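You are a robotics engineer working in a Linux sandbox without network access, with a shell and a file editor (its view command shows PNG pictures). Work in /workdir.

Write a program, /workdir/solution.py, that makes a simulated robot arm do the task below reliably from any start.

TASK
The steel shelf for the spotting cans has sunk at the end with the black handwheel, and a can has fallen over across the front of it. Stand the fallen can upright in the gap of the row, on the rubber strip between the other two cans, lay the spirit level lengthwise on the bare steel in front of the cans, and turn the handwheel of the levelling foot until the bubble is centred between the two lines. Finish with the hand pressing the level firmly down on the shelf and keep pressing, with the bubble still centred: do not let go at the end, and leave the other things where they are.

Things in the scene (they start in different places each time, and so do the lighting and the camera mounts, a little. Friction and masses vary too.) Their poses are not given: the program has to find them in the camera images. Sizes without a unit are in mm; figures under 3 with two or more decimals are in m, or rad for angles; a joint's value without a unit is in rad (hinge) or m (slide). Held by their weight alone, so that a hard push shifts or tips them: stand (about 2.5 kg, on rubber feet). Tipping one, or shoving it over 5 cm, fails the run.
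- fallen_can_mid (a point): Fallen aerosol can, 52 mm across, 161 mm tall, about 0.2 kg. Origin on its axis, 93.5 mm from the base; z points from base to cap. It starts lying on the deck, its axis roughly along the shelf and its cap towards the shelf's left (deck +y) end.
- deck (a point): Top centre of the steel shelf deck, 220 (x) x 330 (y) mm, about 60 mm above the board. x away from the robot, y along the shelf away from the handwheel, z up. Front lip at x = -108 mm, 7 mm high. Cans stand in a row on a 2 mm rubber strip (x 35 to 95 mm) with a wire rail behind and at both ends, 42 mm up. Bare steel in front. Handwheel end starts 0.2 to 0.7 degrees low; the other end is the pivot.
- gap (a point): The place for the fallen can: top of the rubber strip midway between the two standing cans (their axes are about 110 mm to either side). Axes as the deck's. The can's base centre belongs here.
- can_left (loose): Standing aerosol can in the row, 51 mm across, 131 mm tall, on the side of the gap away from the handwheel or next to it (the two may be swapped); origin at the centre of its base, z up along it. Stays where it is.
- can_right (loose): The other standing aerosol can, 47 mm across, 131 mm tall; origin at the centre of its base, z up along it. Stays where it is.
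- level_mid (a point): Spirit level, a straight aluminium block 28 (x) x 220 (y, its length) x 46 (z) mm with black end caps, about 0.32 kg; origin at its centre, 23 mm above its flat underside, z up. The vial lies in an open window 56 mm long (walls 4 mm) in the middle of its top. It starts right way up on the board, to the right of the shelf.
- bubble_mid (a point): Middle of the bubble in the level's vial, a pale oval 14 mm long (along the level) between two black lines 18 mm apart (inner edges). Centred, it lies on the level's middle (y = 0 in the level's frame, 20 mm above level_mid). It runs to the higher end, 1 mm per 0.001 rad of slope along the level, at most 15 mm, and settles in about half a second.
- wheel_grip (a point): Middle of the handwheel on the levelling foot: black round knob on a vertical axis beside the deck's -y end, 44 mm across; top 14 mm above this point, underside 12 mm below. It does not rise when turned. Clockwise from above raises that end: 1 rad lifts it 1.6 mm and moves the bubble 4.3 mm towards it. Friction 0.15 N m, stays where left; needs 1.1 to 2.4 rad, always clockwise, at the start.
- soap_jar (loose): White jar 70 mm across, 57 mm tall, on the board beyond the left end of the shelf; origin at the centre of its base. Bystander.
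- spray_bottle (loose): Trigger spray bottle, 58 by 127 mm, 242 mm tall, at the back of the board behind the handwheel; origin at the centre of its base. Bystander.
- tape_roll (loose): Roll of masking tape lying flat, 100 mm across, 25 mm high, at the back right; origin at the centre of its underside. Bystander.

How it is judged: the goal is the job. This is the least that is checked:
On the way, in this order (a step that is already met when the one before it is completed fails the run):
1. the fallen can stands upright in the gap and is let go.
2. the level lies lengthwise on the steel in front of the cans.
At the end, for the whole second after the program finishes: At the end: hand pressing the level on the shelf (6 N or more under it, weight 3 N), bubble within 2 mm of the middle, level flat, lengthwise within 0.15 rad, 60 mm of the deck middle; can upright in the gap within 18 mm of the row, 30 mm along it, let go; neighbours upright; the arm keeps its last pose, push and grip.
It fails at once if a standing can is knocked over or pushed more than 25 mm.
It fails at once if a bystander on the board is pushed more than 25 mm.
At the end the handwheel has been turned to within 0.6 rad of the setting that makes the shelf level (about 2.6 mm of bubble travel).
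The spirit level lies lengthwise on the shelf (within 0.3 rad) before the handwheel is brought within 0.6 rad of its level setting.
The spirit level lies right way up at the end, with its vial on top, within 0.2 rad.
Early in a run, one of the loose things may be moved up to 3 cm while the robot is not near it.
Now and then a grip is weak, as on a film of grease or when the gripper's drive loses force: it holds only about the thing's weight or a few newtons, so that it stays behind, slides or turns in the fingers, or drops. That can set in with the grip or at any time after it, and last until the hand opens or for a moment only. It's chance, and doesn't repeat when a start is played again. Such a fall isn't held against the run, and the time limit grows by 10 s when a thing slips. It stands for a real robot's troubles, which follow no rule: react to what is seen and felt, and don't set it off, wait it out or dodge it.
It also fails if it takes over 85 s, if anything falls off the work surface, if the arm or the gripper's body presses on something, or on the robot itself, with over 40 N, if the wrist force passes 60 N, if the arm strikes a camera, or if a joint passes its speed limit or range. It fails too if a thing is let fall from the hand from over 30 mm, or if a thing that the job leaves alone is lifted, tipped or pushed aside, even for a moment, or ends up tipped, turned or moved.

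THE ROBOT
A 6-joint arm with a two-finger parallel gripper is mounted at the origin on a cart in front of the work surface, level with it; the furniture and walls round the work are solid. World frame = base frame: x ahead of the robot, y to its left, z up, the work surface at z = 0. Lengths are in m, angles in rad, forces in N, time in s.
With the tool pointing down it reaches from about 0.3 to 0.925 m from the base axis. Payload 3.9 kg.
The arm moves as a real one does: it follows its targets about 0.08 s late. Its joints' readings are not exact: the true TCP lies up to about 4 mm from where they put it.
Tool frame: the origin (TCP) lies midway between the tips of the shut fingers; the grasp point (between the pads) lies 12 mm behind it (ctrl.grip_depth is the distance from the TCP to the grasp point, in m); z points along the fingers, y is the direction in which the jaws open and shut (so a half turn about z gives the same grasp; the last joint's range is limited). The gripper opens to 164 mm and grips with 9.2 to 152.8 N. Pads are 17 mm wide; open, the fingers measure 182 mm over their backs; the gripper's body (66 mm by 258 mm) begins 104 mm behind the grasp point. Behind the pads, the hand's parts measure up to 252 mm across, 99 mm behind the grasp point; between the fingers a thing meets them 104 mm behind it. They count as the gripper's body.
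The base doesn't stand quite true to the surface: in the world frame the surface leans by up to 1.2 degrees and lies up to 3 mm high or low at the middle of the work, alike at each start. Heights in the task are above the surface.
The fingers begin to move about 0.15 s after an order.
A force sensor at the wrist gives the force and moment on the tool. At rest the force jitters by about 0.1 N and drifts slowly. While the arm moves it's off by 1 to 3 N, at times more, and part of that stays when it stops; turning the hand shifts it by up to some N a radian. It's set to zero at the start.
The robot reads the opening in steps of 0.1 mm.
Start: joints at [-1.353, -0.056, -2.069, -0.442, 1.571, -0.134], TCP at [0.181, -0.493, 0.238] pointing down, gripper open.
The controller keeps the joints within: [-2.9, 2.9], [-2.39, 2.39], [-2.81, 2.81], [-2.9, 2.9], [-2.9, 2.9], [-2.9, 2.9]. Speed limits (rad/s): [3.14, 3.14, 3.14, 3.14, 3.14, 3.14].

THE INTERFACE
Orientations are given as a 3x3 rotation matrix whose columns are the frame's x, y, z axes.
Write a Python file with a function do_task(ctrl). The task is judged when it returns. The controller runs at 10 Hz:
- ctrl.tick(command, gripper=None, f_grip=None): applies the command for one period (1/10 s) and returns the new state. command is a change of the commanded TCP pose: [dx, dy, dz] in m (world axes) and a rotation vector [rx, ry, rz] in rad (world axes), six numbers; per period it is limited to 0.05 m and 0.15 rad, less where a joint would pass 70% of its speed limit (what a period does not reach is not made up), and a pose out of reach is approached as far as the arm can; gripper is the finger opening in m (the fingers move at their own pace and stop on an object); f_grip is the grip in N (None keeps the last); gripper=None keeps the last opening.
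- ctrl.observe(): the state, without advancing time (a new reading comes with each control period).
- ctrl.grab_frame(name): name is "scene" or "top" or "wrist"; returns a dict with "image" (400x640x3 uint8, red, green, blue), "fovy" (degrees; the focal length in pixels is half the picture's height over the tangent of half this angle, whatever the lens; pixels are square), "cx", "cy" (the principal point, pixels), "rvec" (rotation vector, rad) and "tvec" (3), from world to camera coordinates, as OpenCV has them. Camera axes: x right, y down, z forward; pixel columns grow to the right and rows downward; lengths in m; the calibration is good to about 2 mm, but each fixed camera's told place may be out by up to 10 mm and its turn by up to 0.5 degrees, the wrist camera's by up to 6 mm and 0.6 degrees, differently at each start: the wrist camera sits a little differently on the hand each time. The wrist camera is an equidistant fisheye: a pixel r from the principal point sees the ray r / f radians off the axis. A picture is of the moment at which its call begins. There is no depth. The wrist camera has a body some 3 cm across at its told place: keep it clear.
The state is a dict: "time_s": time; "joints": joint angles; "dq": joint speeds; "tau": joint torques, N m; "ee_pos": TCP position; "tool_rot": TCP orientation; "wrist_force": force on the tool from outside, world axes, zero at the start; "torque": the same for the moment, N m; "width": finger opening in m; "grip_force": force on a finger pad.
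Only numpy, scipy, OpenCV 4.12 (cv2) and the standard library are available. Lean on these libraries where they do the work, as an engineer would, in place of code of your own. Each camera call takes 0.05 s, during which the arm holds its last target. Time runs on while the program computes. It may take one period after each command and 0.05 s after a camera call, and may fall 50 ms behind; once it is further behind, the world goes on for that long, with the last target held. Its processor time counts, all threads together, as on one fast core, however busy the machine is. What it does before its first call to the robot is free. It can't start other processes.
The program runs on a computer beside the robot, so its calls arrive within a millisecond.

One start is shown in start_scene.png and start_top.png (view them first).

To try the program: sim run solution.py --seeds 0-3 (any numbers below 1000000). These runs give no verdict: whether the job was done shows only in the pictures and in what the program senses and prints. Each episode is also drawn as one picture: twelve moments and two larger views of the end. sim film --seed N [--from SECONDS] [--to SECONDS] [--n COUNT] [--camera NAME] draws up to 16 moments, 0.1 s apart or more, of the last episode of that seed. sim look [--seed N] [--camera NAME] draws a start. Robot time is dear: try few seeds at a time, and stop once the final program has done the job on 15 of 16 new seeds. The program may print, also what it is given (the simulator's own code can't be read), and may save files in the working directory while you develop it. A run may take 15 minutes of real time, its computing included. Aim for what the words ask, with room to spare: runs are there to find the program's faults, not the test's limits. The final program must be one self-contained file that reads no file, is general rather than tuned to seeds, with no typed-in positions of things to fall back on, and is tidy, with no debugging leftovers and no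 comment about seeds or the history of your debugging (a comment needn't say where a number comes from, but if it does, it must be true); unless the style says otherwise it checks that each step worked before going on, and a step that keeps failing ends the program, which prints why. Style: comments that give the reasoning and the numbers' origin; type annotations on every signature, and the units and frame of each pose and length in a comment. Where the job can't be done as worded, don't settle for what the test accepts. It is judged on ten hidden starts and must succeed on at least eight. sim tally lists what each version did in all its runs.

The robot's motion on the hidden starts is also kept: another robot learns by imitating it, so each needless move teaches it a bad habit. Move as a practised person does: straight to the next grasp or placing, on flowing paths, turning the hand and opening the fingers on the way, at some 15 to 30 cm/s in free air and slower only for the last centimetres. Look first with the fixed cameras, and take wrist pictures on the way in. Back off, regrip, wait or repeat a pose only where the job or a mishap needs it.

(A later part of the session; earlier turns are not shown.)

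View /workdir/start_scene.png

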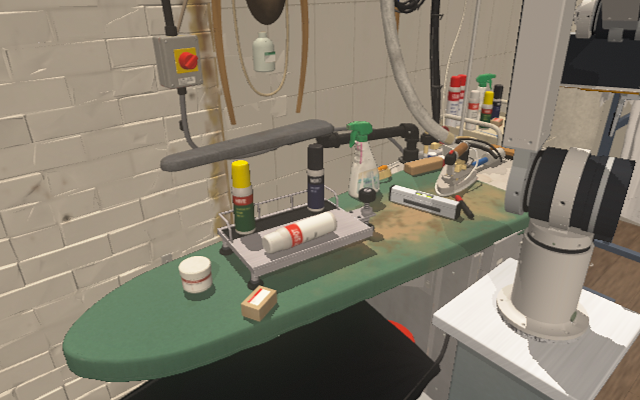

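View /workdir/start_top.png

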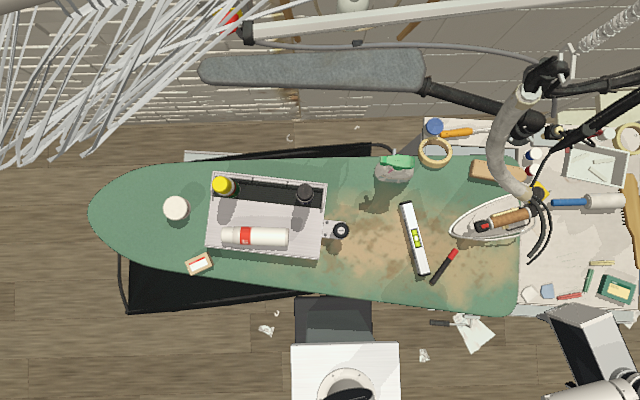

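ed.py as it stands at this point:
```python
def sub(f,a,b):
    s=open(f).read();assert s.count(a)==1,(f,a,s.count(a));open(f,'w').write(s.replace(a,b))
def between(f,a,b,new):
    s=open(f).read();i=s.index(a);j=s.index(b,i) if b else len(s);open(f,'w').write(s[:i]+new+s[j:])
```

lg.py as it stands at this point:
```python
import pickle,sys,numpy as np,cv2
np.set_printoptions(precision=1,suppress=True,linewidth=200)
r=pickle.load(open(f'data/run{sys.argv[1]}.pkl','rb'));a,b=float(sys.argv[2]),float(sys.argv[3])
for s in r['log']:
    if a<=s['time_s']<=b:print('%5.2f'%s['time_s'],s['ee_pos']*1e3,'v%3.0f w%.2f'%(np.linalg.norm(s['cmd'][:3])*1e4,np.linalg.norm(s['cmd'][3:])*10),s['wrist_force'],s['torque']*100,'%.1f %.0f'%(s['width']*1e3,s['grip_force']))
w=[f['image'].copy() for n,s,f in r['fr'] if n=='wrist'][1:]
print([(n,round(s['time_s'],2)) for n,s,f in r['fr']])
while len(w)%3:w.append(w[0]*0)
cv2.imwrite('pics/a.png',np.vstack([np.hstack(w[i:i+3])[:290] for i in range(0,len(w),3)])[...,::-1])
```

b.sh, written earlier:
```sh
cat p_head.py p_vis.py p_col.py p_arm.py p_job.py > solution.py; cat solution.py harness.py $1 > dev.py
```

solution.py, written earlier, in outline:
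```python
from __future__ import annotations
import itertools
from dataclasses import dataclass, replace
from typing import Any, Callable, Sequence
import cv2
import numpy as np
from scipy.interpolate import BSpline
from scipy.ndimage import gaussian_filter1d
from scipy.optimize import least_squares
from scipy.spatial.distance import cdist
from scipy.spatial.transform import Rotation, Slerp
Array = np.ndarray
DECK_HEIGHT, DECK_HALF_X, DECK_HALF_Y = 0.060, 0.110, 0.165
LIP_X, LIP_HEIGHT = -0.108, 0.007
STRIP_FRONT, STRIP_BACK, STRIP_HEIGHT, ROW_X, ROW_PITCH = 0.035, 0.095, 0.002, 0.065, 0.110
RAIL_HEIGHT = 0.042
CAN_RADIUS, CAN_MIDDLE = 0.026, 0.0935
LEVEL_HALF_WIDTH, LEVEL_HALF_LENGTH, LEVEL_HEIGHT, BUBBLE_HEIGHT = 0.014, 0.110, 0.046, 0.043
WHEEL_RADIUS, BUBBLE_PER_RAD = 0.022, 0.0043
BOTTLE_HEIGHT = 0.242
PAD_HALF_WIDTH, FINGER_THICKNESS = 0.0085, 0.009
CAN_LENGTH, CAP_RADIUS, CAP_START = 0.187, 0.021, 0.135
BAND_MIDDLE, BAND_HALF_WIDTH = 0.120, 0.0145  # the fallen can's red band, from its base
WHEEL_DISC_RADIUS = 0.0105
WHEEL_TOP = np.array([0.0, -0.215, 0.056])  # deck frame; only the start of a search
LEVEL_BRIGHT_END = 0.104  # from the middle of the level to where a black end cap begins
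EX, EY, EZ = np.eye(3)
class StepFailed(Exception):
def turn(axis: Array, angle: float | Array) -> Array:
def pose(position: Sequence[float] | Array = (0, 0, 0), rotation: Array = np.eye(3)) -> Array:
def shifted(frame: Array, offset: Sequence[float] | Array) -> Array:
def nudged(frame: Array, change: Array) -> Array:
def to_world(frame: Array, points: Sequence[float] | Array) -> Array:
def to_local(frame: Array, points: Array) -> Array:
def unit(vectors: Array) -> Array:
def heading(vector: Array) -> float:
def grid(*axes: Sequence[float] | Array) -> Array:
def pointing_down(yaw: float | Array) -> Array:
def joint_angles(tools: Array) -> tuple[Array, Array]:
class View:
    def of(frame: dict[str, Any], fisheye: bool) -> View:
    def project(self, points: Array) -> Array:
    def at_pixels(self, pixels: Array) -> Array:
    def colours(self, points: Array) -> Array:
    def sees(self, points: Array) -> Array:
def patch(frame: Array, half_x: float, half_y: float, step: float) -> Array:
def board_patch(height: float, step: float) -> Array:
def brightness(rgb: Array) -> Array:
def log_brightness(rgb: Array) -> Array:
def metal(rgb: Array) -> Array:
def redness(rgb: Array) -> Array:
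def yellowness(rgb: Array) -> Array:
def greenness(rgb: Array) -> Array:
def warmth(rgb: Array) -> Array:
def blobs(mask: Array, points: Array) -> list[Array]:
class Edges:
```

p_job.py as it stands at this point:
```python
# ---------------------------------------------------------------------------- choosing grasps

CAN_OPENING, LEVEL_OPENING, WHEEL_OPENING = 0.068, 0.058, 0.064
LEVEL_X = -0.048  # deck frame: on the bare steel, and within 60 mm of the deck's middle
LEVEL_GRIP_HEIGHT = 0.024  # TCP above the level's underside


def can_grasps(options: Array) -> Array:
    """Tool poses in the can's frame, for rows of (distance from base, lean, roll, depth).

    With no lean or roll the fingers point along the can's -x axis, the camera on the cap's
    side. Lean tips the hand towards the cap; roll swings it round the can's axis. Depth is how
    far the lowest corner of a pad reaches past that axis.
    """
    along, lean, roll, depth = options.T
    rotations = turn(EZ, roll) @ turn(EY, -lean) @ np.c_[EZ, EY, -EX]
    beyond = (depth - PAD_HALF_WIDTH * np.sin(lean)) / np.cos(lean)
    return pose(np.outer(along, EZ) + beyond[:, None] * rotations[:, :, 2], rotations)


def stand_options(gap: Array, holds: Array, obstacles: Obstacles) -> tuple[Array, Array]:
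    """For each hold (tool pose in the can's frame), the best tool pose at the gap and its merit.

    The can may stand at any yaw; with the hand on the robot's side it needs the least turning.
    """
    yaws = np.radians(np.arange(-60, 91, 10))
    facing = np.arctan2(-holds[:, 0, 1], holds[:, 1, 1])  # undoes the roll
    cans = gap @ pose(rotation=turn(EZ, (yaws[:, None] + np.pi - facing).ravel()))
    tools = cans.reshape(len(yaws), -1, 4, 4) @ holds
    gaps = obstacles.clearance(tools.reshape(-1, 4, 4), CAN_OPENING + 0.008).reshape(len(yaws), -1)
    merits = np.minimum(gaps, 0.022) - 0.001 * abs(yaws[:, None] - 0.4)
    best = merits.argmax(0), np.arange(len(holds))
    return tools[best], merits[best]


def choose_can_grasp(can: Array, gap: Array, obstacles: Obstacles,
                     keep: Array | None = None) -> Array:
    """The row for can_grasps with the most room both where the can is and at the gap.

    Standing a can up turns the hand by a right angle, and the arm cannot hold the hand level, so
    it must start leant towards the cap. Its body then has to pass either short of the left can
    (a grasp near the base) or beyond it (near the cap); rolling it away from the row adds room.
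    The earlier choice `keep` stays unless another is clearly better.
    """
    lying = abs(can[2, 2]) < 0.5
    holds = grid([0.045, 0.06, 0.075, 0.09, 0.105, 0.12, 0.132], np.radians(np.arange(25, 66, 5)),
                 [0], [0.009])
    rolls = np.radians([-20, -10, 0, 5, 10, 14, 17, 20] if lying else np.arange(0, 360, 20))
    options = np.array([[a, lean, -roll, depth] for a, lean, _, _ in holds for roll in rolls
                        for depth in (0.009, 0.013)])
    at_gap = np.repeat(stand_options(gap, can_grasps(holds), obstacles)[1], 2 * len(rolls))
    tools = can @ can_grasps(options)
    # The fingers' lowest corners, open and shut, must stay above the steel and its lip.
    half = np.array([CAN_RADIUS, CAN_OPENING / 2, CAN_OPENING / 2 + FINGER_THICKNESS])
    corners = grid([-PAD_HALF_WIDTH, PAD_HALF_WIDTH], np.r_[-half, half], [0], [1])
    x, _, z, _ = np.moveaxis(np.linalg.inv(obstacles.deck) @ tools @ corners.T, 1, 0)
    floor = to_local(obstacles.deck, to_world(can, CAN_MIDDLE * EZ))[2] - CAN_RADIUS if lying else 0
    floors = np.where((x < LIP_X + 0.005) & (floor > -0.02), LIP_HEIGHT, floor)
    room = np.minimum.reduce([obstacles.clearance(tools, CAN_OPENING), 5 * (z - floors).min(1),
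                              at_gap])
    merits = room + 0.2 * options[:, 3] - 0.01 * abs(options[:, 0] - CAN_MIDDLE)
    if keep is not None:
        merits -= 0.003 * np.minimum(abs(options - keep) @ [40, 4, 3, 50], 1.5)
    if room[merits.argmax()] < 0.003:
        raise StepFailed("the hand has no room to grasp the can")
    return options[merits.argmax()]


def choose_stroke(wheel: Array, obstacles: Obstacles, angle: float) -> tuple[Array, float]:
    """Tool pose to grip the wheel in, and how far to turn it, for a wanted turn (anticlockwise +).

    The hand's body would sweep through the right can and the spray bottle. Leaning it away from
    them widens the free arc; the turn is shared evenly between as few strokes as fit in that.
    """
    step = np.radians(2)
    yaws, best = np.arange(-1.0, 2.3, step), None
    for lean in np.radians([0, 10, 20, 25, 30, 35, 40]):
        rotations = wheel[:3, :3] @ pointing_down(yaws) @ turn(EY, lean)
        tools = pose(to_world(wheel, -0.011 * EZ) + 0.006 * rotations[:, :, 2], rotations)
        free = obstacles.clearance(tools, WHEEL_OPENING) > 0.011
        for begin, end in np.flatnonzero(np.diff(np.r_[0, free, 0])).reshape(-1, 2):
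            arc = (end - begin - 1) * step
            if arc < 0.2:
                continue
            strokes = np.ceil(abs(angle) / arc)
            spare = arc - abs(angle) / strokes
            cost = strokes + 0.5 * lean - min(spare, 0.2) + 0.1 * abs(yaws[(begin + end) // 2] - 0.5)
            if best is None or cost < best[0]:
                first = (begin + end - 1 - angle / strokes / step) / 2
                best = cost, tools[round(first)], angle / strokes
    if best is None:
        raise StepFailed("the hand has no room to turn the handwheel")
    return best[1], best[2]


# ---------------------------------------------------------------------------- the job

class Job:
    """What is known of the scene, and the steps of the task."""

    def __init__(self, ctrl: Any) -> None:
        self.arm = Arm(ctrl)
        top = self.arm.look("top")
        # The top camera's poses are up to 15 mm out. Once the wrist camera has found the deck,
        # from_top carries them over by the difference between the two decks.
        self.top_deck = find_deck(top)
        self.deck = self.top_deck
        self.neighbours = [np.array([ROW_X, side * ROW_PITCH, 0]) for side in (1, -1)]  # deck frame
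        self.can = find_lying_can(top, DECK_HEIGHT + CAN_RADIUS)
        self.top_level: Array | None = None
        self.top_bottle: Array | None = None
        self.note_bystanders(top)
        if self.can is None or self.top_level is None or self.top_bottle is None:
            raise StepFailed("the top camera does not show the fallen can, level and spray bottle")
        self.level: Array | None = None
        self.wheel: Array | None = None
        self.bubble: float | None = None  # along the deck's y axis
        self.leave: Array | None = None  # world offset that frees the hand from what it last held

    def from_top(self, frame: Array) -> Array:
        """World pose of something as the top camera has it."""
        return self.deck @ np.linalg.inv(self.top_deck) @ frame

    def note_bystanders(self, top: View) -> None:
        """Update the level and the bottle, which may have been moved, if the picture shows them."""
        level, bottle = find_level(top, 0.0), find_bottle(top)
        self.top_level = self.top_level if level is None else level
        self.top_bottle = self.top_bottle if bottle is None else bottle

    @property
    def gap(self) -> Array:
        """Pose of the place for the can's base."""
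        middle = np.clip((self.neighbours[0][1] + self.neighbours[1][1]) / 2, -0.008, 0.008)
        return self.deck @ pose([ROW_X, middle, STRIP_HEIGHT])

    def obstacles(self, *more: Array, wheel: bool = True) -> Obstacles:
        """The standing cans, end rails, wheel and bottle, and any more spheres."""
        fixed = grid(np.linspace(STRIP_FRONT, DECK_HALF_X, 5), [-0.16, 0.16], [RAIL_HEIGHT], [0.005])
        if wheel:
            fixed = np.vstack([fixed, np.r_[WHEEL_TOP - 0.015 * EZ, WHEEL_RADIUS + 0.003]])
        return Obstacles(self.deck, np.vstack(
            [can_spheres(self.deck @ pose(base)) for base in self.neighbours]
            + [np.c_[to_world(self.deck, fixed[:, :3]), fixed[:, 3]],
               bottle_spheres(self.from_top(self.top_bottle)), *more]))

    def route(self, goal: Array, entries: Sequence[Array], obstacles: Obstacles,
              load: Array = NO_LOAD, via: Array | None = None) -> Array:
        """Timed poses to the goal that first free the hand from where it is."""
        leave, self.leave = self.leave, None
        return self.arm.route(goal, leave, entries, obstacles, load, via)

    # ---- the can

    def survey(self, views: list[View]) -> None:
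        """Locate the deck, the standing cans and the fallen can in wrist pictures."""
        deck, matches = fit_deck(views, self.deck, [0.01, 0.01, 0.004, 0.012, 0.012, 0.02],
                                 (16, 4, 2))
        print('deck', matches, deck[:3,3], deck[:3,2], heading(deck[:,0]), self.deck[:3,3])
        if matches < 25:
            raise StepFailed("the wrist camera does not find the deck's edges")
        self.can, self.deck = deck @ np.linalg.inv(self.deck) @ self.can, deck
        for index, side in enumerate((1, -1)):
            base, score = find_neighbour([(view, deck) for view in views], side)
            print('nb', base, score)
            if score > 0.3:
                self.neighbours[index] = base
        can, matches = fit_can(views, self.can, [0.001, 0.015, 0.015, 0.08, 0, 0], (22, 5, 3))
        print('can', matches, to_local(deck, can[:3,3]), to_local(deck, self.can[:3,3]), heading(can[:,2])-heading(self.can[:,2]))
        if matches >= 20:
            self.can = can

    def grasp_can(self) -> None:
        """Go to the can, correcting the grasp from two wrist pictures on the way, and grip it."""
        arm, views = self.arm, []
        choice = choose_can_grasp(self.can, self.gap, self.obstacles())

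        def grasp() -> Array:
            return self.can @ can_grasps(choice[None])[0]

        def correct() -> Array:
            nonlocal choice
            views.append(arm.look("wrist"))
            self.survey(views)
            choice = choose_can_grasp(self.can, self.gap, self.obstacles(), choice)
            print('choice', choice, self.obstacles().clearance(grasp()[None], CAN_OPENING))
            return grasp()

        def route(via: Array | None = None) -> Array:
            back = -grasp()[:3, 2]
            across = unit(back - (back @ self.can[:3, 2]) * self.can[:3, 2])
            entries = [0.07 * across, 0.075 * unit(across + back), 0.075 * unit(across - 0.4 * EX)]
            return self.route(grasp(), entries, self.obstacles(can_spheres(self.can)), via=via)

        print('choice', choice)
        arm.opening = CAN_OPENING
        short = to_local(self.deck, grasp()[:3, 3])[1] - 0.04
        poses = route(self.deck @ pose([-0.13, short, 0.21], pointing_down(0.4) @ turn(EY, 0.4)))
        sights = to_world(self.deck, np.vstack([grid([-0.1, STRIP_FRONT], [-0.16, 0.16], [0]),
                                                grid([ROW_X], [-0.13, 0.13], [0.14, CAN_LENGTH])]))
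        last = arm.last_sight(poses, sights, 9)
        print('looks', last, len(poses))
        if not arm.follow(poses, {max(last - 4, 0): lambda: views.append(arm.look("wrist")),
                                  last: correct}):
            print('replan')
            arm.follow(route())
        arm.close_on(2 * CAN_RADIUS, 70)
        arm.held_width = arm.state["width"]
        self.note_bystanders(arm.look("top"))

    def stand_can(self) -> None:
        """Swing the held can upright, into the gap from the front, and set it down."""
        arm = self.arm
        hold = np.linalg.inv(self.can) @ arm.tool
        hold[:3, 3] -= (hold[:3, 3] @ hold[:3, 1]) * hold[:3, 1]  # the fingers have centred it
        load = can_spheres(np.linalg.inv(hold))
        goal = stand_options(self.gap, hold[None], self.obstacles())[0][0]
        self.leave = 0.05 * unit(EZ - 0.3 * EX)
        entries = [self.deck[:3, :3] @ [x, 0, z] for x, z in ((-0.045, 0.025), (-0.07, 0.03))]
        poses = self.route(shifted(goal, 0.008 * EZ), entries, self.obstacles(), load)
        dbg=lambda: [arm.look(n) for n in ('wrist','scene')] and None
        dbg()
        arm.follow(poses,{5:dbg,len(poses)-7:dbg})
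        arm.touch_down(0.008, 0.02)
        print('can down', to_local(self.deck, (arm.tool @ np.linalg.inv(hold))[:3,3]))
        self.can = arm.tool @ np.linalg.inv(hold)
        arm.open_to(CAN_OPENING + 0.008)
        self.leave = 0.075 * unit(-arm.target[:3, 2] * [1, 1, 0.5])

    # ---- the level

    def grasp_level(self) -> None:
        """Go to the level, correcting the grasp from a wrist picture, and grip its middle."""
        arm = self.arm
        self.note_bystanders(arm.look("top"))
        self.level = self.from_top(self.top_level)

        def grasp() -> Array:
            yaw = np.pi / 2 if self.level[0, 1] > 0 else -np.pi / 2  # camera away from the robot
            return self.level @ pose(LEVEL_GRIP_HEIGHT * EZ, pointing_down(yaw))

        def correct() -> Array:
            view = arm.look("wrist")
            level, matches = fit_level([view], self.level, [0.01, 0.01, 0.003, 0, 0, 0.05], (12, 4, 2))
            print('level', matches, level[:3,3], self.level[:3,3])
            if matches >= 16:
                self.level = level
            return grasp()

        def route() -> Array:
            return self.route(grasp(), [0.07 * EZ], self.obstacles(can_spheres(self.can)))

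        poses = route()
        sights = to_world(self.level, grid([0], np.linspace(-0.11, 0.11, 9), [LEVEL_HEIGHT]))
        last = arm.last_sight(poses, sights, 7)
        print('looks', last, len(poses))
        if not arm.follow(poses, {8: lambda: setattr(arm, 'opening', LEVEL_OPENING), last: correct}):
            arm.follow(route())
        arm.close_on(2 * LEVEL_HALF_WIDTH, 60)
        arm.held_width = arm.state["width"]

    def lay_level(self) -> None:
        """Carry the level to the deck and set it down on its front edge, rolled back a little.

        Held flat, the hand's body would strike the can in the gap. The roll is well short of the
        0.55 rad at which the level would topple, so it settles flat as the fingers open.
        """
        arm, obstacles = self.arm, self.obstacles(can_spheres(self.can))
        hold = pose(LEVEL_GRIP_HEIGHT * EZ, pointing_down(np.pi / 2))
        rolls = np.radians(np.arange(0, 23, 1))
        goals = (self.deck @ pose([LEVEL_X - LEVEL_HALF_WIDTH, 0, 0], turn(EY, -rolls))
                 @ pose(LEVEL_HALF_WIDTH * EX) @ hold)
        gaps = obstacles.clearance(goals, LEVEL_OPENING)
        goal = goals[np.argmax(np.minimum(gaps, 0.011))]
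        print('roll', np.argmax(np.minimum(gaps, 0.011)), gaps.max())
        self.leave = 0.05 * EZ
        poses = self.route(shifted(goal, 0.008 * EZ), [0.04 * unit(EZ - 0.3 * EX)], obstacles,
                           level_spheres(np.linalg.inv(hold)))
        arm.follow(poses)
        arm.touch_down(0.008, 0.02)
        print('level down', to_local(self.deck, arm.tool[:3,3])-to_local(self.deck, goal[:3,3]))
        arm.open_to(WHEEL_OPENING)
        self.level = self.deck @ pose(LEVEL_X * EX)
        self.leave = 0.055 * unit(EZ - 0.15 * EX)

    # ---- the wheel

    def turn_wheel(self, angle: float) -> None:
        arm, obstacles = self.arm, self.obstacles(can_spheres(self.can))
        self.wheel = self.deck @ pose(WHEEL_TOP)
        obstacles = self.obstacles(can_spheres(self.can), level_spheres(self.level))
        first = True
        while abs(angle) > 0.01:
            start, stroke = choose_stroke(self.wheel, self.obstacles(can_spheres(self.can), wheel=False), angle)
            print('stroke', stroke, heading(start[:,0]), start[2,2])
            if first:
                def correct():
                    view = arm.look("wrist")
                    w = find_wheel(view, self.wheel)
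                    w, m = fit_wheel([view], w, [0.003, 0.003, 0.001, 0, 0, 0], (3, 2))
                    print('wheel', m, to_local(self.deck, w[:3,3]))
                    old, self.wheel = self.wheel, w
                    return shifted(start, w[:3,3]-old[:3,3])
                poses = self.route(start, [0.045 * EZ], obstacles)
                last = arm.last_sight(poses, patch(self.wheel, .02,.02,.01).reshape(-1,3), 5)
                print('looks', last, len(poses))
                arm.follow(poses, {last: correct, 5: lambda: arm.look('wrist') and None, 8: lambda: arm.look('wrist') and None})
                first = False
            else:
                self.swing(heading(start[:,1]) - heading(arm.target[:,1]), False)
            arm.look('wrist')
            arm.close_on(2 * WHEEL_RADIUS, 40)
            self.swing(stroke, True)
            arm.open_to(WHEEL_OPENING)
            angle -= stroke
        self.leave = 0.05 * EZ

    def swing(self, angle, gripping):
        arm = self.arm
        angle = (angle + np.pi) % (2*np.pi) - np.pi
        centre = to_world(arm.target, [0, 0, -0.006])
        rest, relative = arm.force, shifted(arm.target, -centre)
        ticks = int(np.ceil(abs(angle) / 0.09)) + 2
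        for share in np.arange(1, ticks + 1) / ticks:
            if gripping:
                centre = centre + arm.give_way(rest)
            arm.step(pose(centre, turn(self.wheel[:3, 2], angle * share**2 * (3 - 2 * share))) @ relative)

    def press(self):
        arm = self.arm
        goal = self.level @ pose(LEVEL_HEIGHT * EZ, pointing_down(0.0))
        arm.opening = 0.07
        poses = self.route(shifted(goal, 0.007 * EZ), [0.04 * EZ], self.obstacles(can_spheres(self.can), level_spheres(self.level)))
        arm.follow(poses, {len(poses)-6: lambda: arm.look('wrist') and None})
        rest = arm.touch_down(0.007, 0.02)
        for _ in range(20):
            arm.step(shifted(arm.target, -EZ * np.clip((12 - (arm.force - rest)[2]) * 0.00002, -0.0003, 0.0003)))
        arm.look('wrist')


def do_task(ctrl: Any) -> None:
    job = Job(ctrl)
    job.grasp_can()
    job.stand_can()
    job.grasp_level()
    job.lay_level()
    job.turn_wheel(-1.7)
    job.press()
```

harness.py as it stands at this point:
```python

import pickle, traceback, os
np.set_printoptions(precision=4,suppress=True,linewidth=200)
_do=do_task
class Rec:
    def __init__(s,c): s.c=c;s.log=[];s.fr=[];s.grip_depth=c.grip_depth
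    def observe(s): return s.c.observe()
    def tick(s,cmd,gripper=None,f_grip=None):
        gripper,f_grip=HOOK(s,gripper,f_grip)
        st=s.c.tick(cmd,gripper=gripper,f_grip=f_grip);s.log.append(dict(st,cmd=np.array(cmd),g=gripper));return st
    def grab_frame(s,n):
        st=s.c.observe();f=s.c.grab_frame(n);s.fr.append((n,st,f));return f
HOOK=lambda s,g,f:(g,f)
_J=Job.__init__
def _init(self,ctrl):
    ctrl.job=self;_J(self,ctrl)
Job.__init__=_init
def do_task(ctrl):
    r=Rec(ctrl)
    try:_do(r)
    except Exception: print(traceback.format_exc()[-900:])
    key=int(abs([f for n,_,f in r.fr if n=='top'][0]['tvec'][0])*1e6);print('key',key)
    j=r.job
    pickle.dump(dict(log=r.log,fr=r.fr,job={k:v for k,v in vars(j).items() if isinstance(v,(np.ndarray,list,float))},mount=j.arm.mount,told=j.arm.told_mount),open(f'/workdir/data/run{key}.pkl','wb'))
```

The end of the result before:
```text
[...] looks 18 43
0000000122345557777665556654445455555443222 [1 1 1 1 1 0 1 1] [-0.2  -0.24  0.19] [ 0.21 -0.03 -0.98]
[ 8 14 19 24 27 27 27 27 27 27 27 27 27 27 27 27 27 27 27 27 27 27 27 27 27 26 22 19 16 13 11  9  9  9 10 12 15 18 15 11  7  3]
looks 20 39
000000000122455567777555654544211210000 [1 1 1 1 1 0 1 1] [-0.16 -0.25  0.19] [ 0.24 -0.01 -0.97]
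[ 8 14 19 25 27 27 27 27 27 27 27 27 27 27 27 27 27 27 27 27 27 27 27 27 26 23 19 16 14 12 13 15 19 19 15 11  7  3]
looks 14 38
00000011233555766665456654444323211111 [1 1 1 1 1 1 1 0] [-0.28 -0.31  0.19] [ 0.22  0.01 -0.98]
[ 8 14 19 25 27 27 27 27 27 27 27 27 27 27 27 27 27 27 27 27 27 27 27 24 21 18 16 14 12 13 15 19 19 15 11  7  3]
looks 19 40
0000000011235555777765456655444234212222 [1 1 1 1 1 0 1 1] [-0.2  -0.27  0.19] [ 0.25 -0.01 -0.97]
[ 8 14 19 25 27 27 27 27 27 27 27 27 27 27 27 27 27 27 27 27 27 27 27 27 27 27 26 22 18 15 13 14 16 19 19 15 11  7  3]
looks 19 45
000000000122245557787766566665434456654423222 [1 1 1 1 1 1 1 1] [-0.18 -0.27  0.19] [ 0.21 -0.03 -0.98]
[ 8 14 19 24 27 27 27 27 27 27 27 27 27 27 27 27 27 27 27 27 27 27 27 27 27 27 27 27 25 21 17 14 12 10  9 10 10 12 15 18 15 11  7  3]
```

```bash
cd /workdir; python3 - <<'E'
from ed import *
between('p_job.py',"        last = arm.last_sight(poses, sights, 9)","            print('replan')",'''        last = arm.last_sight(poses, to_world(self.can, np.outer([0, 0.06, 0.12, 0.18], EZ)), 12)
        first = min(arm.last_sight(poses, sights, 12), last - 4)
        print('looks', first, last, len(poses))
        if not arm.follow(poses, {first: lambda: views.append(arm.look("wrist")), last: correct}):
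''')
E
sh b.sh; sim run dev.py --seeds 0-1
```

```text
seed 0: ran (19.0 s)
  peaks (forces smoothed over 0.04 s; joint_speed as a share of its limit): {'wrist_N': 6.78, 'joint_speed': 0.54}
  printed:
    choice [ 0.06    0.6109 -0.2967  0.009 ]
    looks 16 24 37
    deck 91 [0.551  0.1463 0.0601] [-0.0019 -0.0031  1.    ] -0.14207403228800275 [0.5566 0.1481 0.06  ]
    nb [0.059 0.098 0.   ] 0.6710367202758789
    nb [ 0.06  -0.106  0.   ] 0.820801201988669
    can 79 [-0.0567 -0.1151  0.0236] [-0.0567 -0.1146  0.026 ] 0.0181772884400897
    choice [ 0.06    0.6109 -0.3491  0.009 ] [0.017]
    can down [ 0.0654 -0.0042 -0.0026]
    looks 18 26
    level 24 [ 0.5136 -0.2281 -0.0057] [ 0.513  -0.2239 -0.0011]
    roll 18 0.023430924147367478
    level down [ 0.0006 -0.     -0.0059]
    stroke -0.85 0.6728407030630001 -0.9842083221258292
    looks 12 18
    ile "/workdir/dev.py", line 803, in follow
        goal = looks[index]() if looks and index in looks else None
               ~~~~~~~~~~~~^^
      File "/workdir/dev.py", line 1169, in correct
        w, m = fit_wheel([view], w, [0.003, 0.003, 0.001, 0, 0, 0], (3, 2))
               ~~~~~~~~~^^^^^^^^^^^^^^^^^^^^^^^^^^^^^^^^^^^^^^^^^^^^^^^^^^^
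      File "/workdir/dev.py", line 533, in fit_wheel
        return fit_pose(prior, spread, measure, reaches)
      File "/workdir/dev.py", line 305, in fit_pose
        edges = measure(nudged(prior, basis @ change), reach)
                        ~~~~~~^^^^^^^^^^^^^^^^^^^^^^^
      File "/workdir/dev.py", line 77, in nudged
        return frame @ pose(change[:3], cv2.Rodrigues(change[3:6])[0])
               ~~~~~~^~~~~~~~~~~~~~~~~~~~~~~~~~~~~~~~~~~~~~~~~~~~~~~~~
    ValueError: matmul: Input operand 0 does not have enough dimensions (has 0, gufunc core with signature (n?,k),(k,m?)->(n?,m?) requires 1)
    
    key 116861
seed 1: ran (19.35 s)
  peaks (forces smoothed over 0.04 s; joint_speed as a share of its limit): {'wrist_N': 7.38, 'joint_speed': 0.47}
  printed:
    choice [ 0.132   0.9599 -0.2967  0.009 ]
    looks 18 30 43
    deck 72 [0.546  0.2151 0.0575] [0.0015 0.0119 0.9999] 0.14115404196643397 [0.5381 0.2267 0.06  ]
    nb [0.055 0.109 0.   ] 0.6937461958991157
    nb [ 0.058 -0.118  0.   ] 0.680261512597402
    can 65 [-0.0684 -0.0717  0.0237] [-0.0646 -0.0679  0.026 ] -0.016380426529415626
    choice [ 0.132   0.9599 -0.3491  0.009 ] [0.0104]
    can down [ 0.0658 -0.0044  0.0004]
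    looks 17 27
    level 18 [ 0.482  -0.227   0.0009] [ 0.4864 -0.2215  0.0028]
    roll 18 0.02386777776479721
    level down [ 0.0012 -0.      0.0027]
    stroke -0.85 2.038452554937998 -0.9999278274741148
    looks 12 18
    wheel 3 [-0.0213 -0.2204  0.0561]
    Traceback (most recent call last):
      File "/workdir/dev.py", line 1237, in do_task
        try:_do(r)
            ~~~^^^
      File "/workdir/dev.py", line 1216, in do_task
        job.turn_wheel(-1.7)
        ~~~~~~~~~~~~~~^^^^^^
      File "/workdir/dev.py", line 1181, in turn_wheel
        arm.close_on(2 * WHEEL_RADIUS, 40)
        ~~~~~~~~~~~~^^^^^^^^^^^^^^^^^^^^^^
      File "/workdir/dev.py", line 842, in close_on
        raise StepFailed(f"the fingers shut to {1000 * self.state['width']:.0f} mm, "
    program.StepFailed: the fingers shut to 0 mm, not 44 mm
    
    key 114332
seed 0 drawn, picture: /workdir/pics/film_20_0.png
seed 1 drawn, picture: /workdir/pics/film_20_1.png
2 run
```

```bash
cd /workdir; python3 lg.py 116861 0 0; cp pics/a.png pics/b.png;python3 lg.py 114332 0 0; python3 -c "
import cv2,numpy as np
cv2.imwrite('pics/a.png',np.vstack([cv2.imread('pics/b.png'),cv2.imread('pics/a.png')]))"
```

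View /workdir/pics/a.png

View /workdir/pics/film_20_1.png

```text
[('wrist', 0.0), ('top', 0.05), ('wrist', 1.8), ('wrist', 2.65), ('top', 4.4), ('wrist', 4.45), ('scene', 4.5), ('wrist', 5.15), ('scene', 5.2), ('wrist', 6.45), ('scene', 6.5), ('top', 8.75), ('wrist', 10.7), ('wrist', 16.85), ('wrist', 17.2), ('wrist', 17.65)]
[('wrist', 0.0), ('top', 0.05), ('wrist', 2.0), ('wrist', 3.25), ('top', 5.0), ('wrist', 5.05), ('scene', 5.1), ('wrist', 5.75), ('scene', 5.8), ('wrist', 6.95), ('scene', 7.0), ('top', 8.95), ('wrist', 10.8), ('wrist', 16.35), ('wrist', 16.7), ('wrist', 17.15), ('wrist', 17.2)]
```

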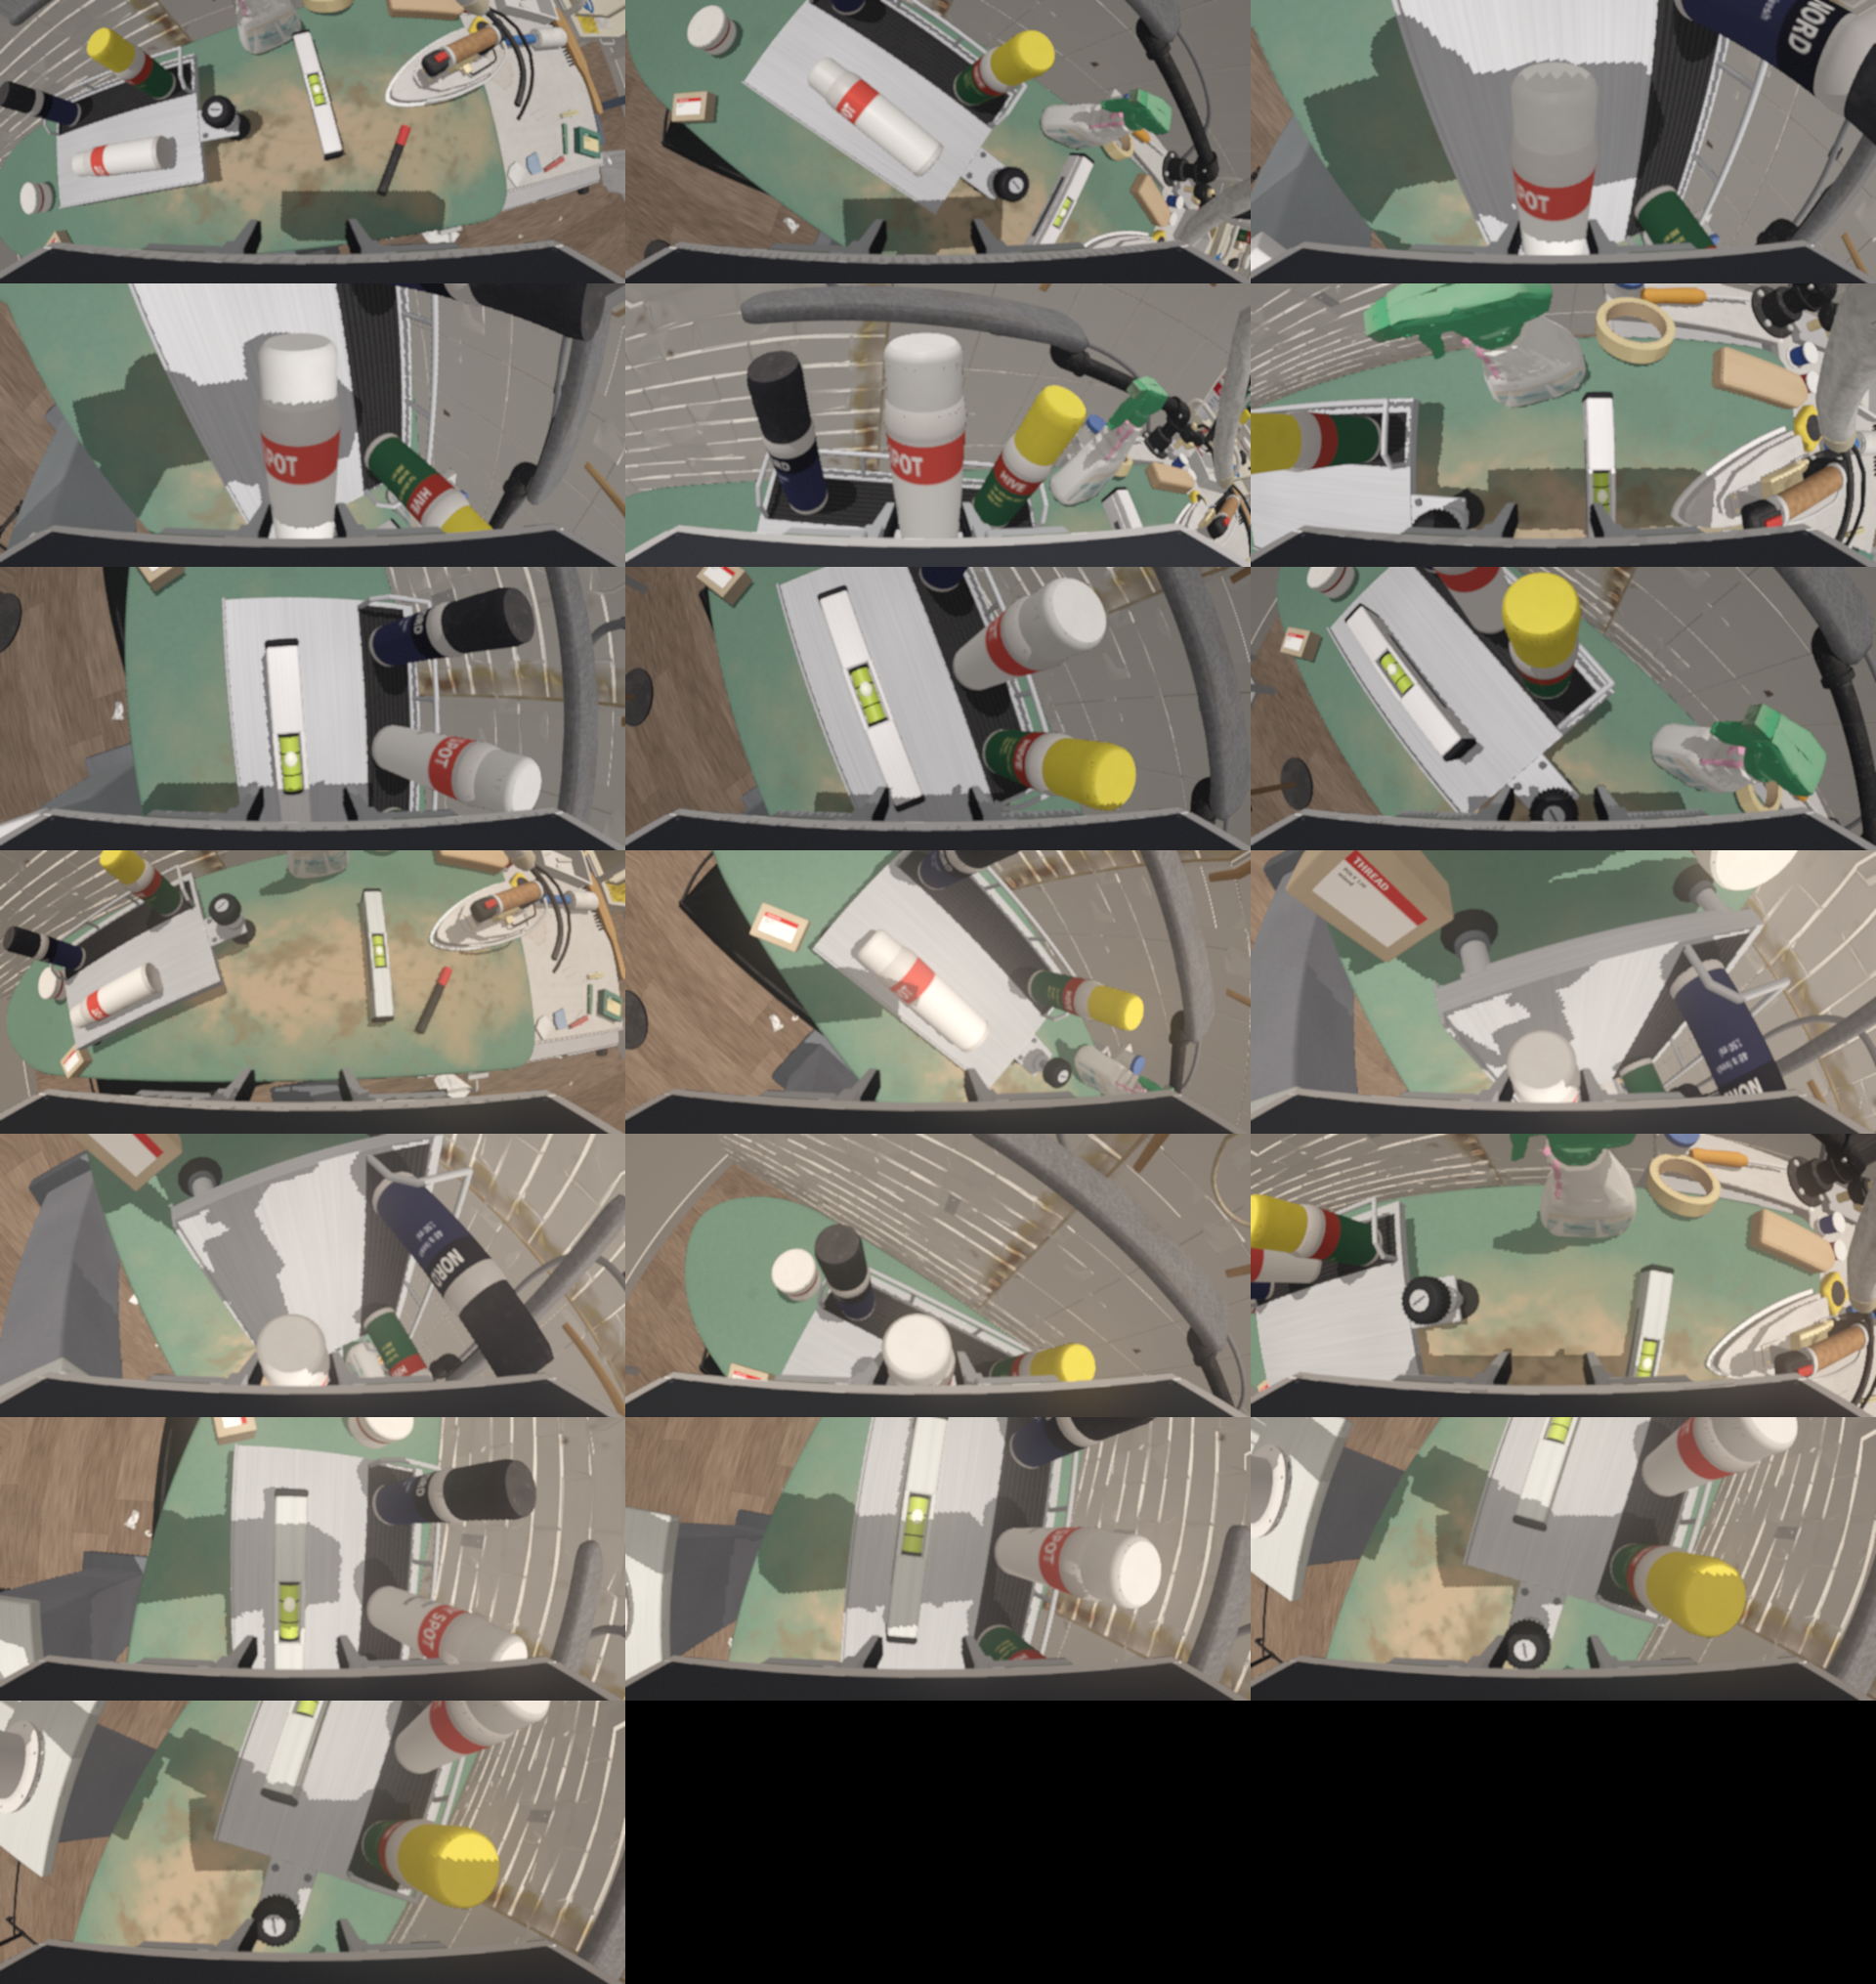

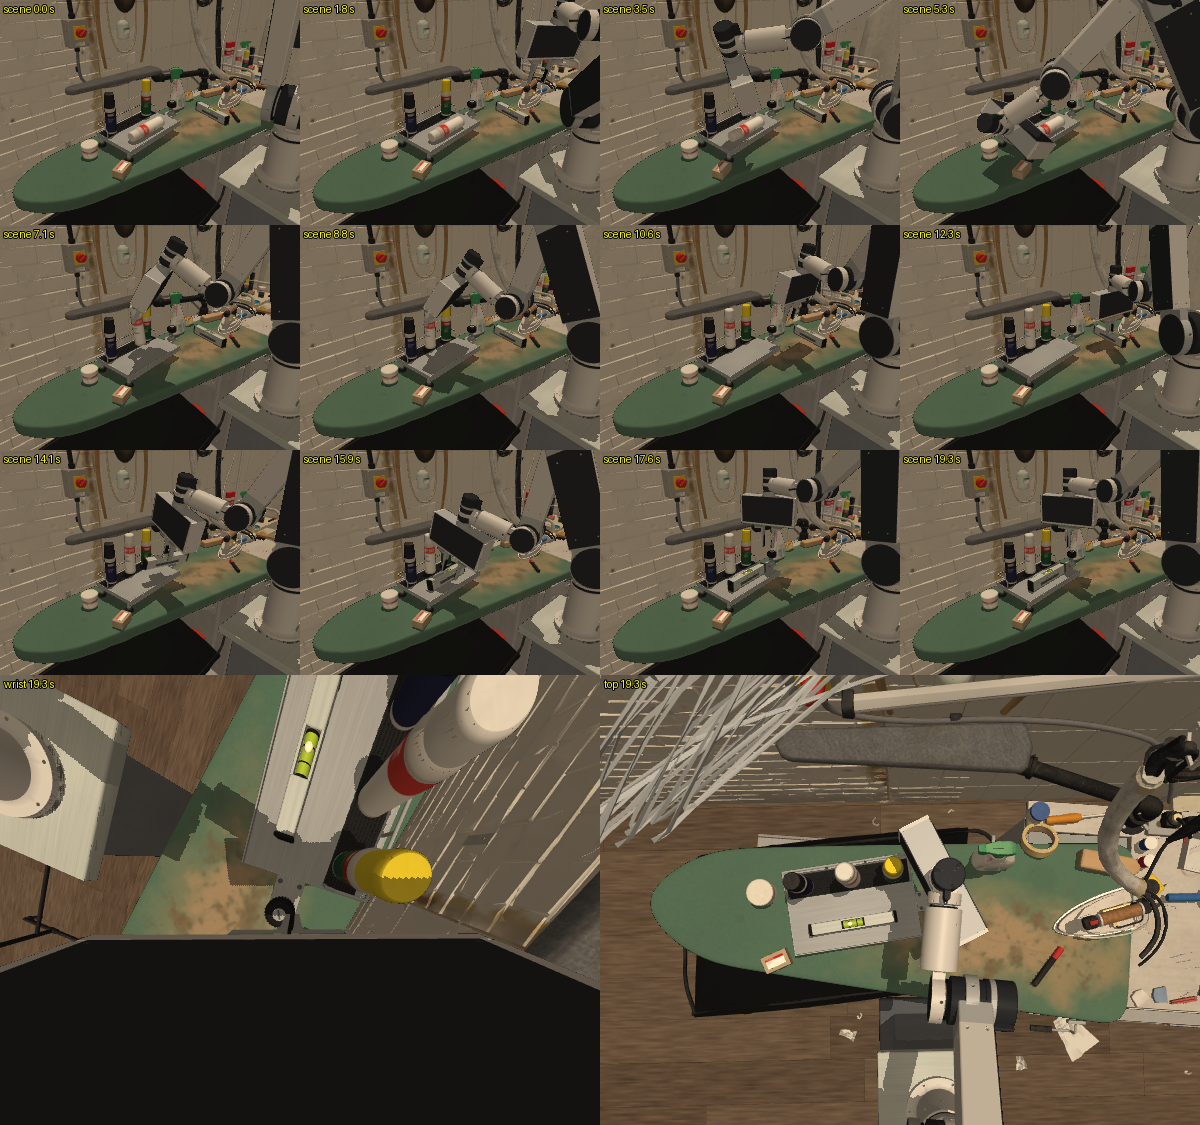

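```bash
cd /workdir; cat > ld.py <<'E'
import pickle
from solution import *
np.set_printoptions(precision=4,suppress=True,linewidth=200)
def load(key):
    r=pickle.load(open(f'data/run{key}.pkl','rb'));W=[]
    for n,s,f in r['fr']:
        v=View.of(f,n=='wrist');v.t=s['time_s'];v.name=n
        if v.fisheye:
            v.tool=v.camera@np.linalg.inv(r['told']);v.camera=v.tool@r['mount'];v.width=s['width']
        W.append(v)
    return r,[v for v in W if v.fisheye],W
def show(v,fr,hx,hy,st,gridmm=0):
    im=v.colours(patch(fr,hx,hy,st))[::-1,::-1].clip(0,255).astype('u1').copy()
    if gridmm:
        n=round(gridmm/1e3/st);h,w=im.shape[:2];im[h//2%n::n,::3]=(0,0,255);im[::3,w//2%n::n]=(0,0,255);im[h//2,:]=(255,0,255);im[:,w//2]=(255,0,255)
    return im
def save(rows,f='a'):
    rows=[np.hstack(r) for r in rows];w=max(r.shape[1] for r in rows)
    cv2.imwrite(f'pics/{f}.png',np.vstack([np.pad(r,((0,0),(0,w-r.shape[1]),(0,0))) for r in rows])[...,::-1])
E
cat > m.py <<'E'
from ld import *
r,W,_=load(116861);deck=r['job']['deck'];r1,W1,_=load(114332);d1=r1['job']['deck']
vert=deck@pose([.065,0,.1],np.c_[EZ,EY,-EX])
save([[show(W[5],vert,.11,.18,.0005,20),show(W[8],vert,.11,.18,.0005,20)],
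[show(W[k],deck@pose(WHEEL_TOP),.045,.045,.00025,10) for k in(1,2,9)]+[show(W1[6],d1@pose(WHEEL_TOP),.045,.045,.00025,10)],
[show(W1[k],d1@pose(WHEEL_TOP),.045,.045,.00025,10) for k in(1,2,9,10)],
[show(W[k],deck@pose([LEVEL_X,0,.043]),.025,.04,.00017,0) for k in(7,8,9)],
[show(W1[k],d1@pose([LEVEL_X,0,.043]),.025,.04,.00017,0) for k in(7,8,9)]])
E
python3 m.py
```

View /workdir/pics/a.png

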